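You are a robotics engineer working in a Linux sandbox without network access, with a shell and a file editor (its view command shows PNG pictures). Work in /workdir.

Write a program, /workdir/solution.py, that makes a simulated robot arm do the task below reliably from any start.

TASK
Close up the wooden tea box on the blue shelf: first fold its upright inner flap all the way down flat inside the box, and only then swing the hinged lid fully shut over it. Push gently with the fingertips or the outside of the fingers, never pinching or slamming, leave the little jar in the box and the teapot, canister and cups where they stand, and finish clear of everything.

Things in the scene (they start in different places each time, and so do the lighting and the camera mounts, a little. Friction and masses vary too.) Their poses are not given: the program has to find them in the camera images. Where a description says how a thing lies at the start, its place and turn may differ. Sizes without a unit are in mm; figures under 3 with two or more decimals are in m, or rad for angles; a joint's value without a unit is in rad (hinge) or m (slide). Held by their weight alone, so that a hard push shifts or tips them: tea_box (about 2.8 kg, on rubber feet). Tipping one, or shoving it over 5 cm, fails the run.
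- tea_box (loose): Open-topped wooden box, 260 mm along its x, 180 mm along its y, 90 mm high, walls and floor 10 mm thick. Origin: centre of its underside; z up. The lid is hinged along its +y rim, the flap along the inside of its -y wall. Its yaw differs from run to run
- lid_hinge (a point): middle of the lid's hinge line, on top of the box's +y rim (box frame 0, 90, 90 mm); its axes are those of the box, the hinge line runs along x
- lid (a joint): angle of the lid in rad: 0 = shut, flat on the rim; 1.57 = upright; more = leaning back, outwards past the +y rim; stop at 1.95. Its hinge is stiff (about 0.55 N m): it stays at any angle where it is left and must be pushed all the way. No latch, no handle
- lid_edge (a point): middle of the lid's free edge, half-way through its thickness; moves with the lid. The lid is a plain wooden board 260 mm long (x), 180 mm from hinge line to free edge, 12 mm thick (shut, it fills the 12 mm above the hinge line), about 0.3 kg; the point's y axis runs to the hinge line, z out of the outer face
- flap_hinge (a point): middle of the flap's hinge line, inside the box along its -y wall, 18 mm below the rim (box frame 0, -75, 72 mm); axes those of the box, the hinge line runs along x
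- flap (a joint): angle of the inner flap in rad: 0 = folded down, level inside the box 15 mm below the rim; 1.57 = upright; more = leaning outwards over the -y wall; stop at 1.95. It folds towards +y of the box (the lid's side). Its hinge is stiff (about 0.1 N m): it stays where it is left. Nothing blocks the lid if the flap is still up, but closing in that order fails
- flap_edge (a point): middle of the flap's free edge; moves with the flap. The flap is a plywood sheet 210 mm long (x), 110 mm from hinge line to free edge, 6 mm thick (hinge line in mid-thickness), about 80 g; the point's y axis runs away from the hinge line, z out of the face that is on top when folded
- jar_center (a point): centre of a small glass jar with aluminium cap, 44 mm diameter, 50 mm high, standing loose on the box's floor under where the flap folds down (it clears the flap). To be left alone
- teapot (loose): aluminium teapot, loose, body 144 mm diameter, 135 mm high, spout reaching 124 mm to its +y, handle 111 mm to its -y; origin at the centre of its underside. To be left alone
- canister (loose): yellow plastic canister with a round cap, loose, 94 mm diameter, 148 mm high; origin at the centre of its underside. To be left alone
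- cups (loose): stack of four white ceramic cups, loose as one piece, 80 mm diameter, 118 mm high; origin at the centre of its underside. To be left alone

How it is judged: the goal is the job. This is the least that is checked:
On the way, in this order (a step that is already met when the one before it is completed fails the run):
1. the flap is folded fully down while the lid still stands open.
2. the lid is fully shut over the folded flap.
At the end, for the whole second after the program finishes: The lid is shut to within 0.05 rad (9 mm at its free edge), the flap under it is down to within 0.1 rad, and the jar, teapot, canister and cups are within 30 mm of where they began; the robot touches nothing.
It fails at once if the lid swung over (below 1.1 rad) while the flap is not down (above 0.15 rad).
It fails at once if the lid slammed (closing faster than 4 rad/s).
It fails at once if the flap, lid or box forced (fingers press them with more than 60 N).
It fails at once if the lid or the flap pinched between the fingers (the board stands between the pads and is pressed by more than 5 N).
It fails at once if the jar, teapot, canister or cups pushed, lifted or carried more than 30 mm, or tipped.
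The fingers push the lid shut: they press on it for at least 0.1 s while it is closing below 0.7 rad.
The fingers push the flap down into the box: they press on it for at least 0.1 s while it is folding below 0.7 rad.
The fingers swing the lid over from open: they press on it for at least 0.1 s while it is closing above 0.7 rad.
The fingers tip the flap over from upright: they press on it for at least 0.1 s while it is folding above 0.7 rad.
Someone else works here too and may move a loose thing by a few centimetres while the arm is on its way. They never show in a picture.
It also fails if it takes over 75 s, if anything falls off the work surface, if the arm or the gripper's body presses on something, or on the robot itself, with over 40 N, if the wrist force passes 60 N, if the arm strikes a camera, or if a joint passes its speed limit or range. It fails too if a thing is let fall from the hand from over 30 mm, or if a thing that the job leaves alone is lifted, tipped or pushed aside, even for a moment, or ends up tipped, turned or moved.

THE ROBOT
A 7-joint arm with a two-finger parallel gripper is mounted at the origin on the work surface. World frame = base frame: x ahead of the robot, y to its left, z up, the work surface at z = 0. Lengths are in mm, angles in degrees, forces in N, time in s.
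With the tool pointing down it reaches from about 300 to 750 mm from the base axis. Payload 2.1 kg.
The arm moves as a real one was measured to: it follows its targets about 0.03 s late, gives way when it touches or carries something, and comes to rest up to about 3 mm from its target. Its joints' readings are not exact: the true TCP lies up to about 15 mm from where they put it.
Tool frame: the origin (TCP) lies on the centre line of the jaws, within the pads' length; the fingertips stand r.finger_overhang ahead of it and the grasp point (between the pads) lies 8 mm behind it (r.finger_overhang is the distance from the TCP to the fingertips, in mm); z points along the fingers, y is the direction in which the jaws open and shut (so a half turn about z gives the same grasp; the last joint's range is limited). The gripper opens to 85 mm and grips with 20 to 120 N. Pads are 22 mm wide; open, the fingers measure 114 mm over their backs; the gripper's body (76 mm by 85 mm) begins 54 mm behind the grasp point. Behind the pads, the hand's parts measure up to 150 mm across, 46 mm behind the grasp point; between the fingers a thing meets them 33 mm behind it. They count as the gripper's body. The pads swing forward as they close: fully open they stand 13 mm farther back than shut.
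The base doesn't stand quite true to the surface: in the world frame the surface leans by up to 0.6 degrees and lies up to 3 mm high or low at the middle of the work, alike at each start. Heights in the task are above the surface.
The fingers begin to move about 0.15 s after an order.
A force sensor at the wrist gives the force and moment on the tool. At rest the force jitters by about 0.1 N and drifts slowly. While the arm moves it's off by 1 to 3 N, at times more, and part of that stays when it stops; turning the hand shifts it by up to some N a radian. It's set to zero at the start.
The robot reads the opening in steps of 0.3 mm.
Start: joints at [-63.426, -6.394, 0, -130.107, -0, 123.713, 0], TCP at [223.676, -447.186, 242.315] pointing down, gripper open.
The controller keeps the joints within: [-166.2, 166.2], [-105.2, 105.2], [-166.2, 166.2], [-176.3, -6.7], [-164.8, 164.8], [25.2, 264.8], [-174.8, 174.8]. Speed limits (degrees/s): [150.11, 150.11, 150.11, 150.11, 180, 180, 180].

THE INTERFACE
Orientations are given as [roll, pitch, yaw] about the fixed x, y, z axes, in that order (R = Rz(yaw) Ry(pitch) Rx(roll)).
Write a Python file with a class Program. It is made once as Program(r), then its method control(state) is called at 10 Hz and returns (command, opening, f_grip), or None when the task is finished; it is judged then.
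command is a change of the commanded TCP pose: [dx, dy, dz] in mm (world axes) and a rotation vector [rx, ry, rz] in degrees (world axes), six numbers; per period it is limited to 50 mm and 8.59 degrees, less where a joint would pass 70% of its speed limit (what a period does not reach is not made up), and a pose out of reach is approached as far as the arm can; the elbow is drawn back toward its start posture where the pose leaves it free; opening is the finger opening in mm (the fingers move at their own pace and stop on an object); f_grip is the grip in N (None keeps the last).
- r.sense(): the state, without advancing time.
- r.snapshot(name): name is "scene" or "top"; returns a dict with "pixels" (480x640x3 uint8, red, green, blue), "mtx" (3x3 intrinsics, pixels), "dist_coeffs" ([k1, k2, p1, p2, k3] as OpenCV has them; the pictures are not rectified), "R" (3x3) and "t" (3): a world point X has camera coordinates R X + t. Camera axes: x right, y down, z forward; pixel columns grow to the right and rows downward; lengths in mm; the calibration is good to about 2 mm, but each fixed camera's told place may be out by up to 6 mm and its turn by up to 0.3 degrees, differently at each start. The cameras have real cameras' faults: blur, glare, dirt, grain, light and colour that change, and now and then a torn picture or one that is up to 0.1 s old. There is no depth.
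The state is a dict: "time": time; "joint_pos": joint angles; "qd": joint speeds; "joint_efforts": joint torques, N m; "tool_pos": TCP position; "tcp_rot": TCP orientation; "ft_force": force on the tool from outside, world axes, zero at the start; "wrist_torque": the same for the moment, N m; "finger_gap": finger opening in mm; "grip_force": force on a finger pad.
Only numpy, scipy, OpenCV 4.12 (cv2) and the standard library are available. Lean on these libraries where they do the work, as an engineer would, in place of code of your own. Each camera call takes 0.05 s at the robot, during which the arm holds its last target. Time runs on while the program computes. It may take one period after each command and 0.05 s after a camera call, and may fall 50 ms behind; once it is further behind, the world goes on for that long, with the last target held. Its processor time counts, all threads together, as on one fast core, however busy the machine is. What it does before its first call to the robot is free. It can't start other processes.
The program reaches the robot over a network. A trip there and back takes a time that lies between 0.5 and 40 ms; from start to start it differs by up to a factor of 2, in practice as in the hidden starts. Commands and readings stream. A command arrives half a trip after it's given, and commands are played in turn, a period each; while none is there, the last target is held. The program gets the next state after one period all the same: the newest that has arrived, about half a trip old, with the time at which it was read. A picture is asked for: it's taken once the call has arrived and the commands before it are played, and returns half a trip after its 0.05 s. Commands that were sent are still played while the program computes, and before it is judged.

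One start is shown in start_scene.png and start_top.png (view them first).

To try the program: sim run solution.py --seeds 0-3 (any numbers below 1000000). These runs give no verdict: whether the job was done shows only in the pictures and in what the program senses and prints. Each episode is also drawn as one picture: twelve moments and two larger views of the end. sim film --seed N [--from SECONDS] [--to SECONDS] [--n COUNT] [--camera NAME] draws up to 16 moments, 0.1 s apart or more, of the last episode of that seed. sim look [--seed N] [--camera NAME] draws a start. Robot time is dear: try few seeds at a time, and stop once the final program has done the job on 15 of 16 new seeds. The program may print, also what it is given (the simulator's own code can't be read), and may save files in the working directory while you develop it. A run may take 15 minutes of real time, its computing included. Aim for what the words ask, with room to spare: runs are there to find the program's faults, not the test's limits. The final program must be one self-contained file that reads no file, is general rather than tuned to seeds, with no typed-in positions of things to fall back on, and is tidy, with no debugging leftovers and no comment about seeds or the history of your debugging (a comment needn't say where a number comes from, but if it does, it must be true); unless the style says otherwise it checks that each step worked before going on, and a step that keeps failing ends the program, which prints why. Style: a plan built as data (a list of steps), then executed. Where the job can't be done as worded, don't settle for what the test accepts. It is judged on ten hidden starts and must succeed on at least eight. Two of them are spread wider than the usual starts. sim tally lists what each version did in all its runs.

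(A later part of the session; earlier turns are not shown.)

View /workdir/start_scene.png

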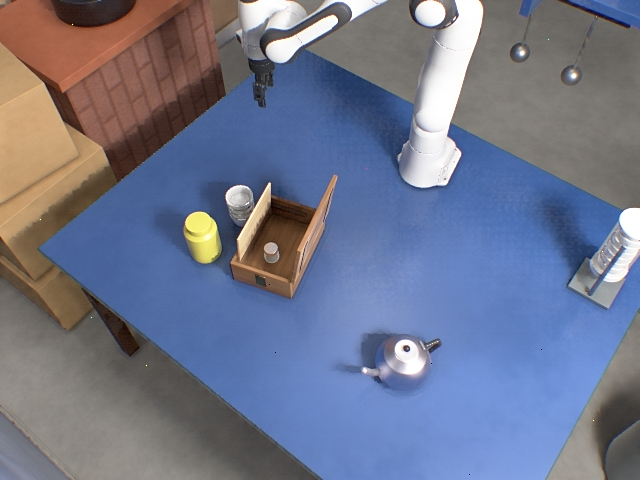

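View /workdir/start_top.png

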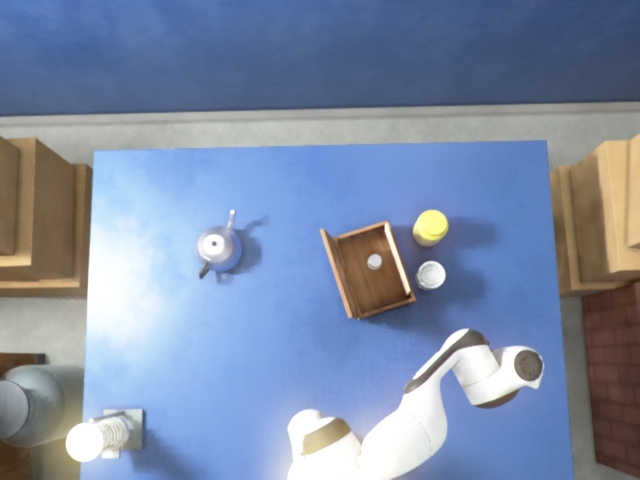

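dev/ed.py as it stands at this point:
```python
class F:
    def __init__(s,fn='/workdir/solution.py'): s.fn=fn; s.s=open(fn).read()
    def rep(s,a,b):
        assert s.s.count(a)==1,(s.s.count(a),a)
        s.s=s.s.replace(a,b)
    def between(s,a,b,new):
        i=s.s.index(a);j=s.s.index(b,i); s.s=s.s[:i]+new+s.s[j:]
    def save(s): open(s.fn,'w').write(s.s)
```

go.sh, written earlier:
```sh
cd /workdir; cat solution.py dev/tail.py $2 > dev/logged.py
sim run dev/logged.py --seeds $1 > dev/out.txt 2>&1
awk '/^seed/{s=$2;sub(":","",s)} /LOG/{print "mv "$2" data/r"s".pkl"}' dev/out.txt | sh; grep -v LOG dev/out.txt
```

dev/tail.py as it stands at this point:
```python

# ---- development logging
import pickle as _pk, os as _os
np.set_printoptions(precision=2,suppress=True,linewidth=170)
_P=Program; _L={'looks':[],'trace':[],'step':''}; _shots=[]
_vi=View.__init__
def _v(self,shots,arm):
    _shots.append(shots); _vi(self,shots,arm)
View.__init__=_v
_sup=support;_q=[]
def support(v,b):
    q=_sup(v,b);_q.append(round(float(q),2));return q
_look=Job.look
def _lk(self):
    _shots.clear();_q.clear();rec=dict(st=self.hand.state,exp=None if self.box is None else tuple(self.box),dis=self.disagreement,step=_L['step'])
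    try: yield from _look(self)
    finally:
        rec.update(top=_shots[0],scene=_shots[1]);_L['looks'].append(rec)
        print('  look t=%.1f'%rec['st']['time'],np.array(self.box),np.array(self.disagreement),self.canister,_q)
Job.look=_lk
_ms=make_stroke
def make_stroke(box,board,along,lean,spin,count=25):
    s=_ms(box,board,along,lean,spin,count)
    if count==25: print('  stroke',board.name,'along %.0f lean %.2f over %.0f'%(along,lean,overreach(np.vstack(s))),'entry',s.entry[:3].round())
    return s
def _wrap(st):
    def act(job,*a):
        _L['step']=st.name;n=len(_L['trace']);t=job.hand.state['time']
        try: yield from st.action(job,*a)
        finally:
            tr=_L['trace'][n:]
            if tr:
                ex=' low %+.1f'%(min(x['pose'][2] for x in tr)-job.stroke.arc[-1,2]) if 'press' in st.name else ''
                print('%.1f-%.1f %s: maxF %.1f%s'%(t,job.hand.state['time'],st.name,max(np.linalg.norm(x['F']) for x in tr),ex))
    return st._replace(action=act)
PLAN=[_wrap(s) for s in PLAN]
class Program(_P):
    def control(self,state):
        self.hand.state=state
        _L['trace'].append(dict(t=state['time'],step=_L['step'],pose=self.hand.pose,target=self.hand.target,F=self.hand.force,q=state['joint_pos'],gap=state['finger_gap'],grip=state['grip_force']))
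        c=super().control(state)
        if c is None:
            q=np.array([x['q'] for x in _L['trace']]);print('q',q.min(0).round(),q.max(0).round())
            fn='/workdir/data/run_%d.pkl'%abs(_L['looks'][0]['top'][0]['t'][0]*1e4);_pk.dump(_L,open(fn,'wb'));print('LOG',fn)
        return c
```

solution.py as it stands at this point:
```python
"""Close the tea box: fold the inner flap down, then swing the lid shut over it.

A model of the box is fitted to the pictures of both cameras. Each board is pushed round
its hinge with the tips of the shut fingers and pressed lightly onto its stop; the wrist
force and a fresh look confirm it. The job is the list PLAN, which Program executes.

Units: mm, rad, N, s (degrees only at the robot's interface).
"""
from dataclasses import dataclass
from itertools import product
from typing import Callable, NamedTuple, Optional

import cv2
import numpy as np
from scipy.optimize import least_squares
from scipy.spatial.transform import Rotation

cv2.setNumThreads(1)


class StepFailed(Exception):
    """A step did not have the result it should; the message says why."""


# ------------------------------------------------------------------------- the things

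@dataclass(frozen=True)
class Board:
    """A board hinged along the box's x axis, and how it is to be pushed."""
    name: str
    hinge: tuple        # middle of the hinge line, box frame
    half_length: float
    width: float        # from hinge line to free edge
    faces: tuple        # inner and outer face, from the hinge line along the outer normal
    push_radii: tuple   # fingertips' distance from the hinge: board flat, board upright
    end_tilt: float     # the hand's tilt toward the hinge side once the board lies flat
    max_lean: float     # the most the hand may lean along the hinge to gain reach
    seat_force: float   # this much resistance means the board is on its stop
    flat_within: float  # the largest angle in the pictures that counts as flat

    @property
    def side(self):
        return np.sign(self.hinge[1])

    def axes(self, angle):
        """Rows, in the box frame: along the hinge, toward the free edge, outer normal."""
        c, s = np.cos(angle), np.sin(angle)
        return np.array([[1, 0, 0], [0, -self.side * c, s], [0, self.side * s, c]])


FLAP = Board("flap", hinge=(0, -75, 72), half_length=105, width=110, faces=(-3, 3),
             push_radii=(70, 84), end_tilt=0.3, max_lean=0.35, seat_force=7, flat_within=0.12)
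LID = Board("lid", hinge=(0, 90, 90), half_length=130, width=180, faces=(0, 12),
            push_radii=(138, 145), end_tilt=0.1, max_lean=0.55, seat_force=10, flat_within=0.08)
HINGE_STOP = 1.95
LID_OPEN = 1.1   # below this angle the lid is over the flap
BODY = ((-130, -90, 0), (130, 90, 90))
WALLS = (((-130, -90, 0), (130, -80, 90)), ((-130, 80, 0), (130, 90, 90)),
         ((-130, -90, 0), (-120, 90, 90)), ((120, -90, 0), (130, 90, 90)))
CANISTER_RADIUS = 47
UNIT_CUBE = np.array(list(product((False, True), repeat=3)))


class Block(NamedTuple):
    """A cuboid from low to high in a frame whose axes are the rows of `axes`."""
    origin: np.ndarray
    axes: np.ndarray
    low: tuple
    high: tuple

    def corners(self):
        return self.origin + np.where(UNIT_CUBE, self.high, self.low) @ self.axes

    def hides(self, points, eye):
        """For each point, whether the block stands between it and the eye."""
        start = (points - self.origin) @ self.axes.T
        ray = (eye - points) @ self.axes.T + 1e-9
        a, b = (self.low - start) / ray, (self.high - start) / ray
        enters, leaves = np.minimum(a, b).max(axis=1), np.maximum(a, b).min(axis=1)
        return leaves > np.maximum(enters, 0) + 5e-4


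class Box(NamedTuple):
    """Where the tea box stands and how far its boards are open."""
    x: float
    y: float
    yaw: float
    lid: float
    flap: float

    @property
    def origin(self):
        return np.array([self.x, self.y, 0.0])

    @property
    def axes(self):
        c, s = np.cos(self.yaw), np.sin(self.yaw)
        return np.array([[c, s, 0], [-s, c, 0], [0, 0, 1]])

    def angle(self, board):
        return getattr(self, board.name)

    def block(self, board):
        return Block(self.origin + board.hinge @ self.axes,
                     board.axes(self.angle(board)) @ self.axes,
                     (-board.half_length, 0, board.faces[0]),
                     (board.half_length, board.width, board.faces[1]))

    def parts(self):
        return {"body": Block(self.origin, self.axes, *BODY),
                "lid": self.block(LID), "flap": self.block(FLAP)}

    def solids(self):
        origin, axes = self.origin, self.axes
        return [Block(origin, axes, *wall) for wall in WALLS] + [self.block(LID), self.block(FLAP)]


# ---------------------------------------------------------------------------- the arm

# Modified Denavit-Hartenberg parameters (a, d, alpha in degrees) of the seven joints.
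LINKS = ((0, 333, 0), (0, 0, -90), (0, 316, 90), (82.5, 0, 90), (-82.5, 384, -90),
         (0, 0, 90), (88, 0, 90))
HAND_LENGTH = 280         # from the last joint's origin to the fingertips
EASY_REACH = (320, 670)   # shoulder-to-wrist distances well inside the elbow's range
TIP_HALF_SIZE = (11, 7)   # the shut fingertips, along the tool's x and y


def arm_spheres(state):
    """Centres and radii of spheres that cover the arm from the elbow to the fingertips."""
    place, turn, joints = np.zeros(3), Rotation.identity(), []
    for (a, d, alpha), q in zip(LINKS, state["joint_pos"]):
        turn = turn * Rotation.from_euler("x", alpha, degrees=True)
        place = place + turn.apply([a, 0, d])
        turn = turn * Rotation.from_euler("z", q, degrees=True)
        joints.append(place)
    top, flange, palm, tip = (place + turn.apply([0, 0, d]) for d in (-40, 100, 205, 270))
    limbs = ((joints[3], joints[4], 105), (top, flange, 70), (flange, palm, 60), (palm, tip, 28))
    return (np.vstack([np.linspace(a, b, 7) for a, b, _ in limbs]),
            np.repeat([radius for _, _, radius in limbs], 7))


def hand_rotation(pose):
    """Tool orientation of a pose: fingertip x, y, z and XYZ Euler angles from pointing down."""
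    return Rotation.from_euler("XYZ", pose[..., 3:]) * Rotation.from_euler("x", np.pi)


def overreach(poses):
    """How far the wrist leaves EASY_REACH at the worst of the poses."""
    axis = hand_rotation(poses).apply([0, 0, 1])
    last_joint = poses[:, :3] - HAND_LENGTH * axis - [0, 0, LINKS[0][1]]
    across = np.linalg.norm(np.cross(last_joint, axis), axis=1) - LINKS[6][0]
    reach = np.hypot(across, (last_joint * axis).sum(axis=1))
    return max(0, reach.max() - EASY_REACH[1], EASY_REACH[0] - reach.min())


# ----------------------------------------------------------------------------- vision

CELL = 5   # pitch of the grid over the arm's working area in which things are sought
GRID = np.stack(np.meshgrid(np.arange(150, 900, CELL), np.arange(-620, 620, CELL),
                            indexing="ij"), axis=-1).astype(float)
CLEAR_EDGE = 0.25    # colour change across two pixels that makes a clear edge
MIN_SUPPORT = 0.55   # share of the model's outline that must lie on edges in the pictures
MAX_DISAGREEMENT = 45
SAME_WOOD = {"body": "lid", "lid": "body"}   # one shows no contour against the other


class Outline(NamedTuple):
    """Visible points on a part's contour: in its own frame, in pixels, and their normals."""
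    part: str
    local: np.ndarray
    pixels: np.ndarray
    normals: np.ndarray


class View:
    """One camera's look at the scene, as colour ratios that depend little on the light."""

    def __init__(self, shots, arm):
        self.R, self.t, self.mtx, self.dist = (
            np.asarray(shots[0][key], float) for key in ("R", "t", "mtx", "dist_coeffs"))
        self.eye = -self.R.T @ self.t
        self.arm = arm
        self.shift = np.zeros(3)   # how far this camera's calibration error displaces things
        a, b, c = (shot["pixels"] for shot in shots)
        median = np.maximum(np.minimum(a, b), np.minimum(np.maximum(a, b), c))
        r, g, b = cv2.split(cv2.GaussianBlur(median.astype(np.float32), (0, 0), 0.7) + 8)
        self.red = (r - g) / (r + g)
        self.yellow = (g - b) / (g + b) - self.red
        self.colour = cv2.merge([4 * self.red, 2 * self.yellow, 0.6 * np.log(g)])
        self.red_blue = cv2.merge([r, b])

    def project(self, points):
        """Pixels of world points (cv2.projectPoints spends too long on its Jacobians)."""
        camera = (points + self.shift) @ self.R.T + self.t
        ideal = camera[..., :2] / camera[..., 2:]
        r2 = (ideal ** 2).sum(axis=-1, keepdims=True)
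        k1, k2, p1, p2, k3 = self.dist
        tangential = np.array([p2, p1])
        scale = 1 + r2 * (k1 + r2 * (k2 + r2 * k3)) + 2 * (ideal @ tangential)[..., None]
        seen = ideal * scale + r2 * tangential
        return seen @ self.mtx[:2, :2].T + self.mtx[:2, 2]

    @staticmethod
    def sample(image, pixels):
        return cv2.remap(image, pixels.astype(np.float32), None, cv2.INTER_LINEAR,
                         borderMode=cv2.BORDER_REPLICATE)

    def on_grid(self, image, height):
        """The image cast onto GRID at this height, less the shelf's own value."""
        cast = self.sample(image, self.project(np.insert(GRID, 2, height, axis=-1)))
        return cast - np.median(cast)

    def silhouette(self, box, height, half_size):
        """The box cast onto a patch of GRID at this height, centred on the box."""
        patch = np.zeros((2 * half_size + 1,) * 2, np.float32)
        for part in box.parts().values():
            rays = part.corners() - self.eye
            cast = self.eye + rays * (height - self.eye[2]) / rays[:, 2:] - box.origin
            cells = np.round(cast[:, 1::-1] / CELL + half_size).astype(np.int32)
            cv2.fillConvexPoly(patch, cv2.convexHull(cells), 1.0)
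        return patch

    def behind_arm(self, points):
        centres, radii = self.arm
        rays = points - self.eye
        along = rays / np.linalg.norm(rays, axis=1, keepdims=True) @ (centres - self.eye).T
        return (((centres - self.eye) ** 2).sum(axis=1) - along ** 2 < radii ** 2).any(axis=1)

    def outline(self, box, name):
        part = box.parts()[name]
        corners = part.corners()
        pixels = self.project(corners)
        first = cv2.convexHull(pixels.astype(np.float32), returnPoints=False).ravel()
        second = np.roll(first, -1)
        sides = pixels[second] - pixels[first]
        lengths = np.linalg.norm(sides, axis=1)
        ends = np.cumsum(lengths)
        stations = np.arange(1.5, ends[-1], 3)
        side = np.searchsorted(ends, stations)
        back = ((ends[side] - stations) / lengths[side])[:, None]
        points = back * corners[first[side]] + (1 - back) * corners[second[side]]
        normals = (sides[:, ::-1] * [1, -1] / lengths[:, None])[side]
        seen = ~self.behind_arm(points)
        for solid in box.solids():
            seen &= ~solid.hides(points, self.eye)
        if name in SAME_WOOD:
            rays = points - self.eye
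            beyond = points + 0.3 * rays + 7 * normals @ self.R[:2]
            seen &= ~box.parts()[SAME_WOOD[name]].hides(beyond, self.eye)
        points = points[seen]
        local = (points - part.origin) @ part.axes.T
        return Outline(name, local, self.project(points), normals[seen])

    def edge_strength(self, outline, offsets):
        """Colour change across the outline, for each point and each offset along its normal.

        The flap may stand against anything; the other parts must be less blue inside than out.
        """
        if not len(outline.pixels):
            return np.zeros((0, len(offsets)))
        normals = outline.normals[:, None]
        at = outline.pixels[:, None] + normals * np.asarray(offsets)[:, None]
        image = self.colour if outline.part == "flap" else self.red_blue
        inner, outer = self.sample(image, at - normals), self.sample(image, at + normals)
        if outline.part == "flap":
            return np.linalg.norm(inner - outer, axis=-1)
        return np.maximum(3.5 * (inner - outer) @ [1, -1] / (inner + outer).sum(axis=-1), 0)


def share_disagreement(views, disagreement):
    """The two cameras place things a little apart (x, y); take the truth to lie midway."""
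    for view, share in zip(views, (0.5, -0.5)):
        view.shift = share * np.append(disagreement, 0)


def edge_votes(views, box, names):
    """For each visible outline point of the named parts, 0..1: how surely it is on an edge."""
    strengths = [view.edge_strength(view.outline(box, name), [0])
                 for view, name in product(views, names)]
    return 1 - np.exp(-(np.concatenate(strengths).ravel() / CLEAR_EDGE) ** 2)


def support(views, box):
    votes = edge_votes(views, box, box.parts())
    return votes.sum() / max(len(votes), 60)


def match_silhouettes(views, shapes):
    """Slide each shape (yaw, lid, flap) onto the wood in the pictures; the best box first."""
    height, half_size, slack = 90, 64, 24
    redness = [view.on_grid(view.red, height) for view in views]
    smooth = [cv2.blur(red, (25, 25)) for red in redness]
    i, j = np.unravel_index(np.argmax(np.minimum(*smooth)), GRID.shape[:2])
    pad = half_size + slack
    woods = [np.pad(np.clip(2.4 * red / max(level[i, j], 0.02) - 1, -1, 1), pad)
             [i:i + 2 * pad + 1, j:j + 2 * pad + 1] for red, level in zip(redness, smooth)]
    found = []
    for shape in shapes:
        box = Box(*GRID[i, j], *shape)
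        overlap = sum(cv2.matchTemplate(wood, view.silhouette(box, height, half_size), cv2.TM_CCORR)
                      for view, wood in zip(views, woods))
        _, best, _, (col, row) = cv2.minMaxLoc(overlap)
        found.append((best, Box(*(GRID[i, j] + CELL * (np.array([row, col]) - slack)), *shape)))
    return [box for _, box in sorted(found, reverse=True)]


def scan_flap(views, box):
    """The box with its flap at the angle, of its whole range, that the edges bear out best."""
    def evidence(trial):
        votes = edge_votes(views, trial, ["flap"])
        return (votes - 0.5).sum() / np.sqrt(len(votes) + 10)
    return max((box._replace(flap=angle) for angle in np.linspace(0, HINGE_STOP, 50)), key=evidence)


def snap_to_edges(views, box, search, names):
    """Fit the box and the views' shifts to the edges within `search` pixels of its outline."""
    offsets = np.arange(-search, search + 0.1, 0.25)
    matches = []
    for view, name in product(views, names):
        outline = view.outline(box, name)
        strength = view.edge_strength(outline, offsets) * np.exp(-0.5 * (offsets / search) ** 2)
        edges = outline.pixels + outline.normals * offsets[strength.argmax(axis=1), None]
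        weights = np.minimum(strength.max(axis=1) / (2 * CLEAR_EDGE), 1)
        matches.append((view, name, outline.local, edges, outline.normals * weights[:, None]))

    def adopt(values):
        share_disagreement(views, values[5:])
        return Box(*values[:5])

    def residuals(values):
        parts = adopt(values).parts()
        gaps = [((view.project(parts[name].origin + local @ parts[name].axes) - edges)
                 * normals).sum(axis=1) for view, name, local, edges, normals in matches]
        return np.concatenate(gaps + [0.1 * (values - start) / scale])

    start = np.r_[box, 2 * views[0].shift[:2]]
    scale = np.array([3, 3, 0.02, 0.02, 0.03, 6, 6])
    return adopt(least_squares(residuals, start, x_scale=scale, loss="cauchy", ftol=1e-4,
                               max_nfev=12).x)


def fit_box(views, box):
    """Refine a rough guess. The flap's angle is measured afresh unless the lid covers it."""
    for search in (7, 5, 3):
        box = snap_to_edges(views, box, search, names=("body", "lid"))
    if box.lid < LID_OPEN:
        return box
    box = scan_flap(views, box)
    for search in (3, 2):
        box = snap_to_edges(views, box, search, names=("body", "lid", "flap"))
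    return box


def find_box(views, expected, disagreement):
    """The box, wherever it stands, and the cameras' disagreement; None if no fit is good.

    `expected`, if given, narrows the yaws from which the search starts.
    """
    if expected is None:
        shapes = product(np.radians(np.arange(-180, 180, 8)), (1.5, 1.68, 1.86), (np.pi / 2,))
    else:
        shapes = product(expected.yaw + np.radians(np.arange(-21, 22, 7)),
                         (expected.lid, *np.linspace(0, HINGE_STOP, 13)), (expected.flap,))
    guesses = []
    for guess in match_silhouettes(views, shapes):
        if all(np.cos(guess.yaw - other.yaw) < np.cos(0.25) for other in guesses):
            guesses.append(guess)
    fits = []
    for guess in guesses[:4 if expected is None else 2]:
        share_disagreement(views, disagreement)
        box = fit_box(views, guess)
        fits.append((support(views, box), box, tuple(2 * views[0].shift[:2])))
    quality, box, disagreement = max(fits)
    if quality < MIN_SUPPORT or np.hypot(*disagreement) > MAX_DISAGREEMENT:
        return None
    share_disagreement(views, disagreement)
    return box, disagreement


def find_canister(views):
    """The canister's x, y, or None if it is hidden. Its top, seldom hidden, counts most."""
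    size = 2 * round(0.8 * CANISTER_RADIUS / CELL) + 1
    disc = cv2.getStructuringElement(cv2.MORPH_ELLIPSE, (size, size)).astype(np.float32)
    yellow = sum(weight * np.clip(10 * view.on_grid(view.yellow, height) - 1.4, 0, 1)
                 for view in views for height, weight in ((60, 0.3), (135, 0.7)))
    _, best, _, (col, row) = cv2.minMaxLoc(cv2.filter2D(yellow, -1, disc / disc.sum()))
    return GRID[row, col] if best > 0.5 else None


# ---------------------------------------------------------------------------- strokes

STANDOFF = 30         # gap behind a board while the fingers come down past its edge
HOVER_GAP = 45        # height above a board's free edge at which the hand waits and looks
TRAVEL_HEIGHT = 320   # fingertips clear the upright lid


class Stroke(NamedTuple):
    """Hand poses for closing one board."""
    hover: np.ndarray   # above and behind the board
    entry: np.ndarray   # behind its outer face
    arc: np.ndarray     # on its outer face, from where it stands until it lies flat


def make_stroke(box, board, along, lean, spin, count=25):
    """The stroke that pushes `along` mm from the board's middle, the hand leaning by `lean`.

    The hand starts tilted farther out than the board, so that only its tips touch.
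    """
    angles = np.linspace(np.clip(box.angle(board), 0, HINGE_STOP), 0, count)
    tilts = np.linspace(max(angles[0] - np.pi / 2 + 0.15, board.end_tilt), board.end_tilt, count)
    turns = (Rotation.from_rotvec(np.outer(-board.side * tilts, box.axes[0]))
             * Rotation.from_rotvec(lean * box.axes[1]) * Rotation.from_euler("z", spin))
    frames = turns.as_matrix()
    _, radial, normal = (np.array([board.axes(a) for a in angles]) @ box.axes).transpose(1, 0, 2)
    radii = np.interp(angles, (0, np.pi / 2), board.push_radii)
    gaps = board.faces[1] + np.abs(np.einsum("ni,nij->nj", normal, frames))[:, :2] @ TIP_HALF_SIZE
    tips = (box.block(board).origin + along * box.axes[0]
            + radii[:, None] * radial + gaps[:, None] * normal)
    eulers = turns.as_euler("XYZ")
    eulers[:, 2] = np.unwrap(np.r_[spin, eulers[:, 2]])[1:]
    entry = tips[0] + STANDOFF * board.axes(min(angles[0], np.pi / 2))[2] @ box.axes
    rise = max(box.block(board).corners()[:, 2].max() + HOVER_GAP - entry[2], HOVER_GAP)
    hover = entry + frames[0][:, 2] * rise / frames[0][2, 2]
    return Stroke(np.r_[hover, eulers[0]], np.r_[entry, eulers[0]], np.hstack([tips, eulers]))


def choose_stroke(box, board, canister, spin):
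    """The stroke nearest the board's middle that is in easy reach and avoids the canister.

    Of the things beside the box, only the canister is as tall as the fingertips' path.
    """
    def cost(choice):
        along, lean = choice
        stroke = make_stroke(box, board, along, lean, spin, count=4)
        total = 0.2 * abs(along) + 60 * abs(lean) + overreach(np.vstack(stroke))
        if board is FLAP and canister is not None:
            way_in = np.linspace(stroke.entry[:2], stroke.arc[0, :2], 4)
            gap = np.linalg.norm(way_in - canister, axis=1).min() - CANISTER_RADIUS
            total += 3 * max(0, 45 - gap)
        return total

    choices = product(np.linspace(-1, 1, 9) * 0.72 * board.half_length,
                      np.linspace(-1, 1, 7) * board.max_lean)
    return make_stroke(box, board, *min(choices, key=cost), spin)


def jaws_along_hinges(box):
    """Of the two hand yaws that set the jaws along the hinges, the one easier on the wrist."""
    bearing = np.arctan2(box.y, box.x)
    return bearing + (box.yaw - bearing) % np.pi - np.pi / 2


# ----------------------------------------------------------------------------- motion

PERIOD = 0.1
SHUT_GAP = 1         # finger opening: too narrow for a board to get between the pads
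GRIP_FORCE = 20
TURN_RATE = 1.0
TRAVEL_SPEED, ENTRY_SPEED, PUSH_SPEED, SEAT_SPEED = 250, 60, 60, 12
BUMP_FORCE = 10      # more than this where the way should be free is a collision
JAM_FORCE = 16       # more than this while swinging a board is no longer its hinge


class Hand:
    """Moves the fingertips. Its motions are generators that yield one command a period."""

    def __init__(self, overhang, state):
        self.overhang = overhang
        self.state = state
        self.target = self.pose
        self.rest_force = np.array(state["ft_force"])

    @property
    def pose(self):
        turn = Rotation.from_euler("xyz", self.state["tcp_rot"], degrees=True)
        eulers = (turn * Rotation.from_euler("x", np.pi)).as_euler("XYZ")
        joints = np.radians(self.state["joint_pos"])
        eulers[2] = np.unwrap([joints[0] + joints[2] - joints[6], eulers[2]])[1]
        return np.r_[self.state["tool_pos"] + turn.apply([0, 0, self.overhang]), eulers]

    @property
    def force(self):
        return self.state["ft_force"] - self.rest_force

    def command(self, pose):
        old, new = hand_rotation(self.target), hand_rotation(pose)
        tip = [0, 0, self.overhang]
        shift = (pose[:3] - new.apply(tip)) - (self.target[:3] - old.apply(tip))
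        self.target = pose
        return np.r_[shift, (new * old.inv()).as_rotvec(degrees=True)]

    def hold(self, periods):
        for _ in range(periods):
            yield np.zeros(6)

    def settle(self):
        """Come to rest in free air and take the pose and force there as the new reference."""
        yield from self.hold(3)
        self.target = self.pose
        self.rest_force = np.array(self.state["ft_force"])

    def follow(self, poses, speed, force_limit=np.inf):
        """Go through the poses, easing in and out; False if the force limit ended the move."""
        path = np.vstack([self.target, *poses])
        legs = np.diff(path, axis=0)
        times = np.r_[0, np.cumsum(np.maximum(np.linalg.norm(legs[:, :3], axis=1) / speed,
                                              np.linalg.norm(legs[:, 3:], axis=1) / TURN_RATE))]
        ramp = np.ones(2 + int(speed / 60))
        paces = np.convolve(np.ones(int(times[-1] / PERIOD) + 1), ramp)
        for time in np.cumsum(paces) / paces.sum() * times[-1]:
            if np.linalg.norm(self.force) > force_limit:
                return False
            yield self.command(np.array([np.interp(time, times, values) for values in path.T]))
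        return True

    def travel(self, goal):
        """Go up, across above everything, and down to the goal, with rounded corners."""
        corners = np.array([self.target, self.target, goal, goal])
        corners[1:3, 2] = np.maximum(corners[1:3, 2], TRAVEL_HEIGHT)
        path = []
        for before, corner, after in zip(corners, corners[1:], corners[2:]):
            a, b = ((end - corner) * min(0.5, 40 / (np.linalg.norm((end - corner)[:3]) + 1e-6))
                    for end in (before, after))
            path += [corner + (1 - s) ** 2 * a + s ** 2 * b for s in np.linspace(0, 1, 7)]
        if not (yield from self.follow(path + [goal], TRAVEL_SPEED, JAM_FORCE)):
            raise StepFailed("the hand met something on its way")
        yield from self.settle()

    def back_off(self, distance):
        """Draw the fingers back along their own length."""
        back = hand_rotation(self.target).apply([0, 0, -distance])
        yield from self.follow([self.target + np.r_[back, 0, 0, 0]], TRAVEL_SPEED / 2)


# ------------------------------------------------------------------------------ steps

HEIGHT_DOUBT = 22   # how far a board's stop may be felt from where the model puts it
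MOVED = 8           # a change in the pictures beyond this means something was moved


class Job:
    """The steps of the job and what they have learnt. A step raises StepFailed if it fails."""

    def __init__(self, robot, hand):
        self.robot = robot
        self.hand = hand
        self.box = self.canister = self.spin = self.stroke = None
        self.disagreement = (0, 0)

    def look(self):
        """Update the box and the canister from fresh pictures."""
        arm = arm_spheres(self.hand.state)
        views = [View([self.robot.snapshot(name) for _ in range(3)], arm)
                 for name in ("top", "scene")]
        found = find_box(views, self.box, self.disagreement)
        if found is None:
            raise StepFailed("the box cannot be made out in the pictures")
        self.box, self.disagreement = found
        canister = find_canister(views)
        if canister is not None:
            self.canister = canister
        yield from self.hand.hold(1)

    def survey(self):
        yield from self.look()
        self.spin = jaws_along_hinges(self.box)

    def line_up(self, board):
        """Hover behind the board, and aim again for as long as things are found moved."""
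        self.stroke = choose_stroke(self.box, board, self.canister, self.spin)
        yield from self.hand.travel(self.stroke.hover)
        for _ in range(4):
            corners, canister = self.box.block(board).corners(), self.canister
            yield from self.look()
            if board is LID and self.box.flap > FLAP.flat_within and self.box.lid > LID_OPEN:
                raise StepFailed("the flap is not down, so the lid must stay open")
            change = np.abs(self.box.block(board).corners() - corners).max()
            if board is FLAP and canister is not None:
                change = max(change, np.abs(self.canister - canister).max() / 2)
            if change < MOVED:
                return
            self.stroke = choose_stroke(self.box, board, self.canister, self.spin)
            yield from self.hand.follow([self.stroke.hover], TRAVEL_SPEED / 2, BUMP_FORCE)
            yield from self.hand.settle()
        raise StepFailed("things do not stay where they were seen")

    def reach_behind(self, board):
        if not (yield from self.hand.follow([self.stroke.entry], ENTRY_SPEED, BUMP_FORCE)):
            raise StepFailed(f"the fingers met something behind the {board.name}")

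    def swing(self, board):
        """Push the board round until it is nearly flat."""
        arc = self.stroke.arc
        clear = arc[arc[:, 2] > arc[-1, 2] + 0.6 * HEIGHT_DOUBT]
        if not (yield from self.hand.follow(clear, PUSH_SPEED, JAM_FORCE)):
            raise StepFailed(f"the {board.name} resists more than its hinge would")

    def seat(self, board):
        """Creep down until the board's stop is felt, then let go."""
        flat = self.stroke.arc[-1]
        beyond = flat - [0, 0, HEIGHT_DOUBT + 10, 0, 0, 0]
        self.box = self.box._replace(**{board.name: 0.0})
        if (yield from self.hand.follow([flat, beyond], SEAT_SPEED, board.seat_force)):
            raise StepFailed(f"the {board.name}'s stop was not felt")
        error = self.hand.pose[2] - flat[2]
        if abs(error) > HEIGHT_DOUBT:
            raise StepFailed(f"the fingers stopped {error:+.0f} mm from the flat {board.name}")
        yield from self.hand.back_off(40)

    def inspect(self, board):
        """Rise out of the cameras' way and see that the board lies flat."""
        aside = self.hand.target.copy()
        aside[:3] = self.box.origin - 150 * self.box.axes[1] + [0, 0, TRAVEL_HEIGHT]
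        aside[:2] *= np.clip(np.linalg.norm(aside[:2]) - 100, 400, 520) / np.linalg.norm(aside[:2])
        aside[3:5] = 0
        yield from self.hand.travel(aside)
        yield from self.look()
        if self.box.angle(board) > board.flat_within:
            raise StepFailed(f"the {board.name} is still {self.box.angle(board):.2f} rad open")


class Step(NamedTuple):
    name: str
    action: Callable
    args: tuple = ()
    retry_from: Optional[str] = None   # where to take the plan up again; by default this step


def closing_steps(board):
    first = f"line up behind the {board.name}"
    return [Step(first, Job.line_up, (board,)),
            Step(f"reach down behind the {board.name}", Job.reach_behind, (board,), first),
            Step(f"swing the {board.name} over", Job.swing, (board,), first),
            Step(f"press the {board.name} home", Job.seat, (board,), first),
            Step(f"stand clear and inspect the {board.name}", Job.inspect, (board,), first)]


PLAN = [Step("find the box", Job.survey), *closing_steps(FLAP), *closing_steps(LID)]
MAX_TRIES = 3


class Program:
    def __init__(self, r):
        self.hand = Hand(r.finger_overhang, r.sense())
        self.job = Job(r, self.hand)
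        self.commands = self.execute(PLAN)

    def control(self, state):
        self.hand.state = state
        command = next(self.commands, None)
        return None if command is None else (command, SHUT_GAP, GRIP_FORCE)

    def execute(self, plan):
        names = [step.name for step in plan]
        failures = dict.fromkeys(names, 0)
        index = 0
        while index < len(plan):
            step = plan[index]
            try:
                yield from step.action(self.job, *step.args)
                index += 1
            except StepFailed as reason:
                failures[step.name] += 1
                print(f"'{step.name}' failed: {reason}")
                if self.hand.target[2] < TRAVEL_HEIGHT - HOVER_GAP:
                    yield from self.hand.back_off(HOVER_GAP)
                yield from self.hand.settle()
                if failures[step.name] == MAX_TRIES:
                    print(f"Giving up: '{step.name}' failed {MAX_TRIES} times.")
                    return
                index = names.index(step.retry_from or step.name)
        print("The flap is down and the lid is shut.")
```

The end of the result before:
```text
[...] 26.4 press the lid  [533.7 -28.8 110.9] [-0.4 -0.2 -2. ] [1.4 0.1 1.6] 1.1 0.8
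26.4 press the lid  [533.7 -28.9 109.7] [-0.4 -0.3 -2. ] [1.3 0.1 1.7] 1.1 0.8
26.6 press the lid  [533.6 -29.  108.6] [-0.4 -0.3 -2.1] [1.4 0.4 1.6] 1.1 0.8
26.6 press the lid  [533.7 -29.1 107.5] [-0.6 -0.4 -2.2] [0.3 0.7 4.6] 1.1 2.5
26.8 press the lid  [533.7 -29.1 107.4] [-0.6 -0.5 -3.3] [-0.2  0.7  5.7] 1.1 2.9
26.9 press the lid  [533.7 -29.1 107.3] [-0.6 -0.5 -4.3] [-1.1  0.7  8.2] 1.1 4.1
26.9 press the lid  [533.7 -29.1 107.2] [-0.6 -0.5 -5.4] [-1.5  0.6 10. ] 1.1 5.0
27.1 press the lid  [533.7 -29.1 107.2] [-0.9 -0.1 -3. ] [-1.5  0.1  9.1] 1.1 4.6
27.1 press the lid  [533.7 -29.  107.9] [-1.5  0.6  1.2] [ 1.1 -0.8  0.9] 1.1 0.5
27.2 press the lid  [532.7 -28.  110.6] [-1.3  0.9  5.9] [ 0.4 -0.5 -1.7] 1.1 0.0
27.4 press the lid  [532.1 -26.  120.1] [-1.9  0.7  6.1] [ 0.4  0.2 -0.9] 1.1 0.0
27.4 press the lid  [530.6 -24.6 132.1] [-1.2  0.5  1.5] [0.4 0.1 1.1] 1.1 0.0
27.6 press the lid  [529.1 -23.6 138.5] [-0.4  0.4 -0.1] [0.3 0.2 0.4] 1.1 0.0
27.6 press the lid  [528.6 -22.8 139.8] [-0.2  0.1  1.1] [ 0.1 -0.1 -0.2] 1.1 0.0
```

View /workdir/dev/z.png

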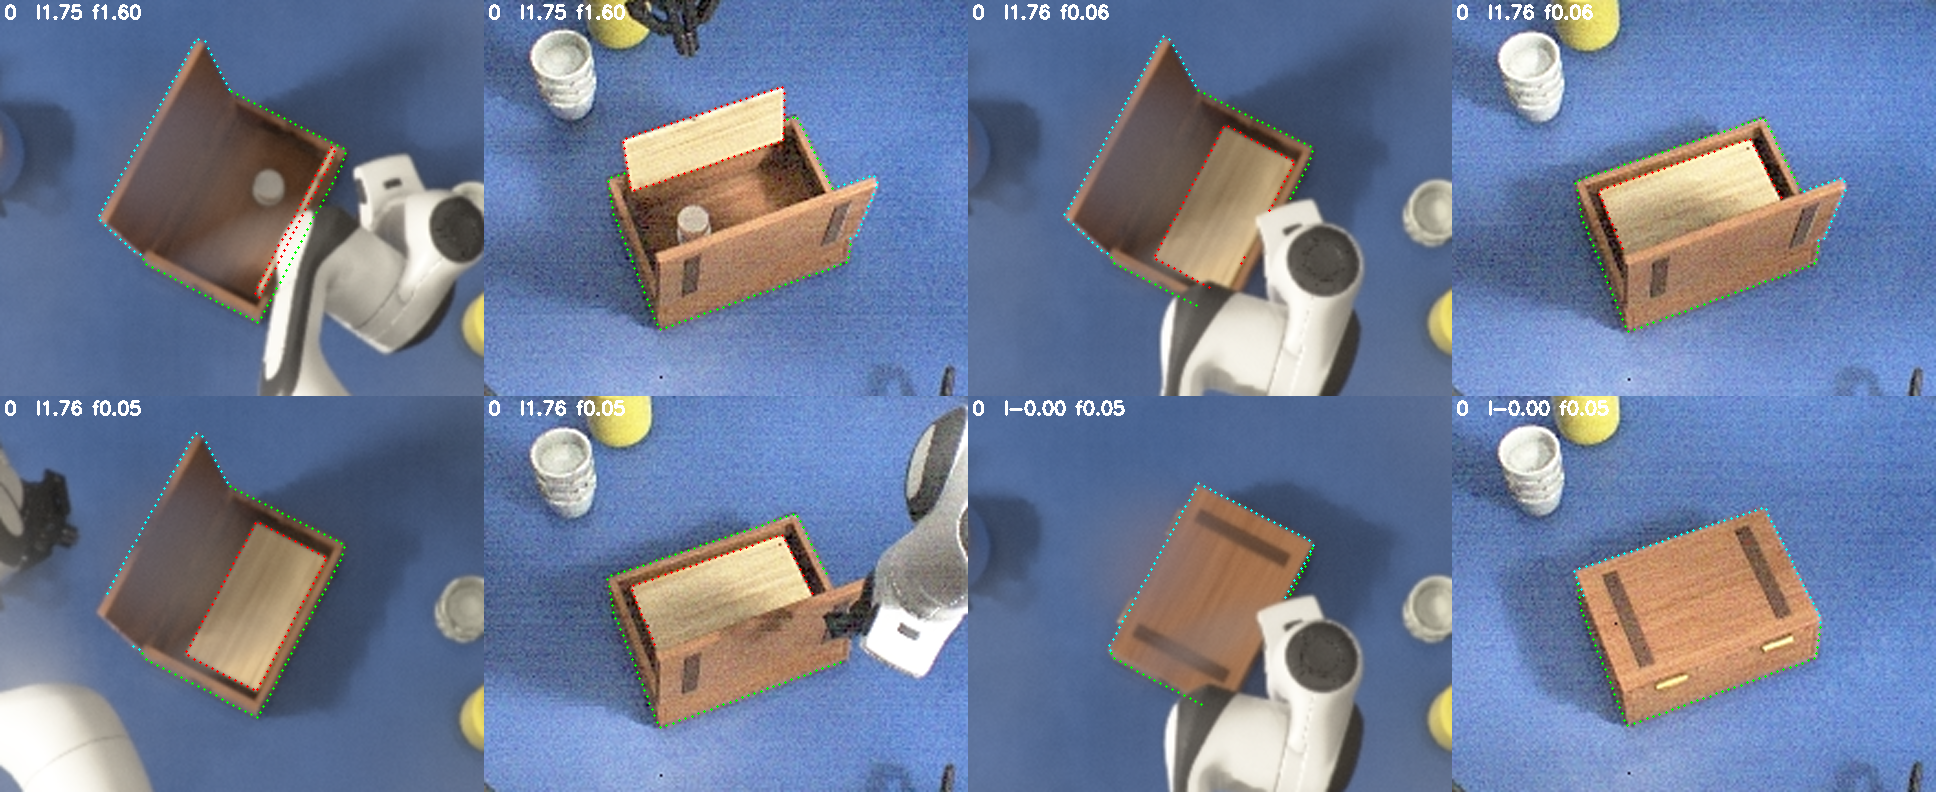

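```bash
cd /workdir; python3 - <<'E'
import sys;sys.path.insert(0,'dev')
from ed import F
f=F()
f.rep('''    seat_force: float   # this much resistance means the board is on its stop
    flat_within: float  # the largest angle in the pictures that counts as flat
''','''    flat_within: float  # the largest angle that the pictures cannot tell from flat
''')
f.rep("seat_force=7, flat_within=0.12","flat_within=0.2")
f.rep("seat_force=10, flat_within=0.08","flat_within=0.06")
f.between("    place, turn, joints =","    return (np.vstack([np.linspace",'''    place, turn, frames = np.zeros(3), Rotation.identity(), []
    for (a, d, alpha), q in zip(LINKS, state["joint_pos"]):
        turn = turn * Rotation.from_euler("x", alpha, degrees=True)
        place = place + turn.apply([a, 0, d])
        turn = turn * Rotation.from_euler("z", q, degrees=True)
        frames.append((place, turn))
''')
f.between("    return (np.vstack([np.linspace","\n\ndef hand_rotation",'''    centres = [frames[link][0] + frames[link][1].apply(np.linspace(start, end, 7))
               for link, start, end, _ in LIMBS]
    return np.vstack(centres), np.repeat([radius for *_, radius in LIMBS], 7)
''')
f.rep("HAND_LENGTH = 280 ",'''# Capsules round the forearm and the hand: link index, both ends in its frame, radius.
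LIMBS = ((4, (0, 0, -384), (0, 0, 0), 85), (4, (0, 60, -200), (0, 85, 0), 65),
         (6, (0, 0, -40), (0, 0, 200), 65), (6, (0, 0, 80), (45, 45, 80), 55),
         (6, (0, 0, 200), (0, 0, 270), 28))
HAND_LENGTH = 280 ''')
f.rep('''no longer its hinge
''','''no longer its hinge
SEAT_FORCE = 4.5     # this much beyond the hinge's own resistance is the board's stop
''')
f.rep('''    def settle(self):
        """Come to rest in free air and take the pose and force there as the new reference."""
        yield from self.hold(3)
        self.target = self.pose
        self.rest_force = np.array(self.state["ft_force"])
''','''    def tare(self):
        """Come to rest and count forces from there."""
        yield from self.hold(3)
        self.rest_force = np.array(self.state["ft_force"])

    def settle(self):
        """In free air: tare, and go on from where the arm really came to rest."""
        yield from self.tare()
        self.target = self.pose
''')
f.between("    def survey(self):","    def reach_behind",'''    def stand_clear(self):
        """Draw the fingers back and take the hand aside, out of the cameras' view of the box."""
        yield from self.hand.back_off(HOVER_GAP)
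        yield from self.hand.settle()
        flap_side = np.sign(np.cross(self.box.axes[1], self.box.origin)[2])
        bearing = np.arctan2(self.box.y, self.box.x) + flap_side * ASIDE_ANGLE
        yield from self.hand.travel(np.array([ASIDE_REACH * np.cos(bearing),
                                              ASIDE_REACH * np.sin(bearing),
                                              TRAVEL_HEIGHT, 0, 0, self.spin]))
        self.stroke = None

    def survey(self):
        """Get a clear look at the box."""
        if self.stroke is not None:
            yield from self.stand_clear()
        yield from self.look()
        if self.spin is None:
            self.spin = jaws_along_hinges(self.box)

    def line_up(self, board):
        """Hover behind the board, and aim again for as long as things are found moved."""
        if self.stroke is not None:   # a stroke was broken off
            yield from self.survey()
        for _ in range(4):
            corners, canister = self.box.block(board).corners(), self.canister
            self.stroke = choose_stroke(self.box, board, canister, self.spin)
            yield from self.hand.travel(self.stroke.hover)
            yield from self.look()
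            change = np.abs(self.box.block(board).corners() - corners).max()
            if board is FLAP and canister is not None:
                change = max(change, np.abs(self.canister - canister).max() / 2)
            if change < MOVED:
                return
        raise StepFailed("things do not stay where they were seen")

''')
f.between("    def seat(self","        if self.box.angle(board) > board.flat",'''    def seat(self, board):
        """Creep down until the board's stop is felt."""
        flat = self.stroke.arc[-1]
        beyond = flat - [0, 0, HEIGHT_DOUBT + 6, 0, 0, 0]
        yield from self.hand.tare()
        if (yield from self.hand.follow([flat, beyond], SEAT_SPEED, SEAT_FORCE)):
            raise StepFailed(f"the {board.name}'s stop was not felt")
        error = self.hand.pose[2] - flat[2]
        if abs(error) > HEIGHT_DOUBT:
            raise StepFailed(f"the fingers stopped {error:+.0f} mm from the flat {board.name}")
        self.box = self.box._replace(**{board.name: 0.0})

    def inspect(self, board):
        """Let go, stand clear and see that the board lies flat."""
        yield from self.survey()
''')
f.rep('''something was moved
''','''something was moved
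ASIDE_ANGLE, ASIDE_REACH = 0.75, 470   # the hand stands clear this far round from the box
''')
f.rep('''                if self.hand.target[2] < TRAVEL_HEIGHT - HOVER_GAP:
                    yield from self.hand.back_off(HOVER_GAP)
                yield from self.hand.settle()
''','')
f.rep('''times.")
''','''times.")
                    yield from self.hand.back_off(2 * HOVER_GAP)
''')
f.rep("ramp = np.ones(2 + int(speed / 60))","ramp = np.ones(2 + int(speed / 50))")
f.rep("= 250, 60, 60, 12","= 200, 60, 60, 10")
f.save()
t=F('dev/tail.py')
t.rep("                print('%.1f-%.1f","                if 'swing' in st.name: ex=' pad '+str(np.array([x['grip'] for x in tr[-8:]]))\n                print('%.1f-%.1f")
t.save()
E
sh dev/go.sh 31; sh dev/go.sh 28; sh dev/go.sh 24-25
```

```text
seed 31: ran (36.36 s, 2.06 s of it while the program computed)
  peaks (forces smoothed over 0.04 s; joint_speed as a share of its limit): {'wrist_N': 7.15, 'joint_speed': 0.25}
  printed:
      look t=0.0 [ 613.66 -174.69   -0.03    1.57    1.8 ] [11.42  5.44] [ 635. -345.] [0.47, 0.74, 0.3, 0.27]
    0.0-1.1 find the box: maxF 0.0
      stroke flap along -76 lean 0.00 over 0 entry [ 534. -310.  151.]
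      look t=4.3 [ 613.59 -174.81   -0.03    1.57    1.8 ] [11.07  5.35] [ 635. -345.] [0.75, 0.75]
    1.1-5.2 line up behind the flap: maxF 2.2
    5.2-6.8 reach down behind the flap: maxF 0.9
    6.8-9.8 swing the flap over: maxF 2.2 pad [0.41 0.4  0.39 0.39 0.39 0.47 0.46 0.43]
    9.8-11.7 press the flap home: maxF 6.2 low +3.4
      look t=16.4 [ 613.61 -175.55   -0.03    1.58    0.  ] [11.85  7.08] [ 635. -345.] [0.82, 0.82]
    11.7-17.2 stand clear and inspect the flap: maxF 6.1
      stroke lid along 0 lean 0.00 over 0 entry [618. -32. 235.]
      look t=20.7 [ 613.09 -175.69   -0.03    1.56   -0.01] [11.68  7.04] [ 635. -340.] [0.83, 0.83]
    17.2-21.5 line up behind the lid: maxF 1.6
    21.5-23.1 reach down behind the lid: maxF 0.9
    23.1-27.5 swing the lid over: maxF 5.5 pad [0.88 0.86 0.86 0.83 0.82 0.82 0.79 0.77]
    27.5-29.5 press the lid home: maxF 5.9 low +6.3
      look t=34.3 [ 614.13 -174.35   -0.03    0.     -0.01] [11.89  7.26] [ 635. -340.] [0.76, 0.74]
    29.5-35.0 stand clear and inspect the lid: maxF 5.2
    The flap is down and the lid is shut.
    q [ -63.  -19.  -16. -130.  -13.   89.   -0.] [ -5.  28.  21. -77.  17. 133.  99.]
seed 31 drawn, picture: /workdir/pics/film_16_31.png
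1 run
seed 28: ran (39.08 s, 2.25 s of it while the program computed)
  peaks (forces smoothed over 0.04 s; joint_speed as a share of its limit): {'wrist_N': 6.45, 'joint_speed': 0.37}
  printed:
      look t=0.0 [533.71 164.13  -0.47   1.83   1.59] [-3.23 -1.21] [ 485. -325.] [0.84, 0.84, 0.84, 0.31]
    0.0-1.1 find the box: maxF 0.1
      stroke flap along 0 lean 0.00 over 0 entry [480.  57. 156.]
      look t=5.4 [533.45 163.59  -0.47   1.84   1.58] [-3.64 -1.94] [ 485. -325.] [0.88, 0.88]
    1.1-6.3 line up behind the flap: maxF 2.8
    6.3-7.8 reach down behind the flap: maxF 0.7
    7.8-10.4 swing the flap over: maxF 2.4 pad [0.43 0.42 0.41 0.4  0.4  0.39 0.46 0.42]
    10.4-12.5 press the flap home: maxF 4.7 low +1.6
      look t=17.2 [533.74 163.77  -0.47   1.84  -0.  ] [-3.1  -0.89] [ 485. -330.] [0.89, 0.75]
    12.5-18.1 stand clear and inspect the flap: maxF 4.3
      stroke lid along 0 lean -0.55 over 4 entry [615. 325. 224.]
      look t=22.0 [533.6  163.53  -0.47   1.84  -0.01] [-3.08 -1.42] [ 485. -325.] [0.82, 0.73]
    18.1-22.8 line up behind the lid: maxF 1.9
    22.8-24.9 reach down behind the lid: maxF 1.1
    24.9-29.8 swing the lid over: maxF 5.5 pad [1.08 1.07 1.05 1.05 1.04 1.04 1.01 1.  ]
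    29.8-32.5 press the lid home: maxF 4.8 low +1.1
      look t=37.0 [534.1  164.34  -0.47  -0.02  -0.01] [-2.76  0.5 ] [ 485. -330.] [0.9, 0.89]
    32.5-37.8 stand clear and inspect the lid: maxF 4.7
    The flap is down and the lid is shut.
    q [ -63.  -29.  -26. -146.  -64.   85.  -86.] [ 49.  36.  27. -65.  30. 157.  11.]
seed 28 drawn, picture: /workdir/pics/film_17_28.png
1 run
seed 24: ran (36.81 s, 2.16 s of it while the program computed)
  peaks (forces smoothed over 0.04 s; joint_speed as a share of its limit): {'wrist_N': 6.97, 'joint_speed': 0.25}
  printed:
      look t=0.0 [ 586.62 -129.95    0.01    1.54    1.69] [-6.11  9.67] [ 420. -320.] [0.85, 0.6, 0.8, 0.6]
    0.0-1.1 find the box: maxF 0.1
      stroke flap along 0 lean 0.00 over 0 entry [ 588. -258.  154.]
      look t=4.7 [ 586.86 -129.59    0.      1.54    1.69] [-6.07 10.24] [ 425. -320.] [0.86, 0.86]
    1.1-5.6 line up behind the flap: maxF 2.5
    5.6-7.1 reach down behind the flap: maxF 1.1
    7.1-9.9 swing the flap over: maxF 2.1 pad [0.42 0.41 0.41 0.4  0.39 0.42 0.45 0.42]
    9.9-12.1 press the flap home: maxF 5.0 low +3.6
      look t=17.0 [ 586.1  -130.24    0.      1.55    0.  ] [-6.1  11.23] [ 425. -315.] [0.94, 0.94]
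    12.1-17.8 stand clear and inspect the flap: maxF 4.7
      stroke lid along 0 lean 0.00 over 0 entry [585.   9. 236.]
      look t=21.2 [ 585.69 -130.39    0.01    1.53   -0.01] [-5.89 11.33] [ 425. -315.] [0.95, 0.82]
    17.8-22.1 line up behind the lid: maxF 1.4
    22.1-23.7 reach down behind the lid: maxF 0.7
    23.7-28.0 swing the lid over: maxF 4.5 pad [0.94 0.91 0.9  0.9  0.89 0.87 0.85 0.81]
    28.0-30.1 press the lid home: maxF 5.6 low +5.5
      look t=34.8 [ 586.6  -129.6     0.01   -0.     -0.01] [-6.27 12.11] [ 425. -315.] [0.89, 0.88]
    30.1-35.5 stand clear and inspect the lid: maxF 5.0
    The flap is down and the lid is shut.
    q [ -63.  -20.  -16. -131.   -9.   93.   -0.] [ -4.  29.  22. -77.  16. 137.  98.]
seed 25: ran (36.19 s, 2.09 s of it while the program computed)
  peaks (forces smoothed over 0.04 s; joint_speed as a share of its limit): {'wrist_N': 6.56, 'joint_speed': 0.22}
  printed:
      look t=0.0 [ 536.23 -200.84   -0.13    1.78    1.4 ] [-0.21  1.49] [ 620. -385.] [0.8, 0.8, 0.57, 0.8]
    0.0-1.1 find the box: maxF 0.1
      stroke flap along 0 lean 0.00 over 0 entry [ 523. -303.  161.]
      look t=4.3 [ 535.88 -200.78   -0.13    1.78    1.4 ] [-1.29  1.57] [ 625. -380.] [0.8, 0.79]
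    1.1-5.1 line up behind the flap: maxF 2.8
    5.1-6.5 reach down behind the flap: maxF 0.9
    6.5-8.9 swing the flap over: maxF 1.7 pad [0.42 0.42 0.41 0.4  0.4  0.5  0.47 0.44]
    8.9-10.8 press the flap home: maxF 5.8 low +3.8
      look t=15.6 [ 535.92 -202.01   -0.13    1.79    0.  ] [-1.55 -0.2 ] [ 620. -385.] [0.8, 0.8]
    10.8-16.5 stand clear and inspect the flap: maxF 5.4
      stroke lid along 0 lean 0.00 over 0 entry [558. -30. 227.]
      look t=20.1 [ 535.94 -202.01   -0.13    1.79   -0.01] [-0.95 -0.13] [ 620. -385.] [0.79, 0.79]
    16.5-20.9 line up behind the lid: maxF 1.5
    20.9-22.6 reach down behind the lid: maxF 1.0
    22.6-27.4 swing the lid over: maxF 5.2 pad [0.87 0.85 0.83 0.83 0.81 0.8  0.77 0.75]
    27.4-29.6 press the lid home: maxF 5.1 low +5.8
      look t=34.2 [ 536.3  -201.27   -0.13    0.     -0.01] [-1.93  0.85] [ 620. -385.] [0.79, 0.77]
    29.6-34.9 stand clear and inspect the lid: maxF 4.5
    The flap is down and the lid is shut.
    q [ -63.  -26.  -17. -137.  -24.   97.   -0.] [ -4.  22.  32. -89.  18. 139. 115.]
seed 24 drawn, picture: /workdir/pics/film_19_24.png
seed 25 drawn, picture: /workdir/pics/film_19_25.png
2 run
```

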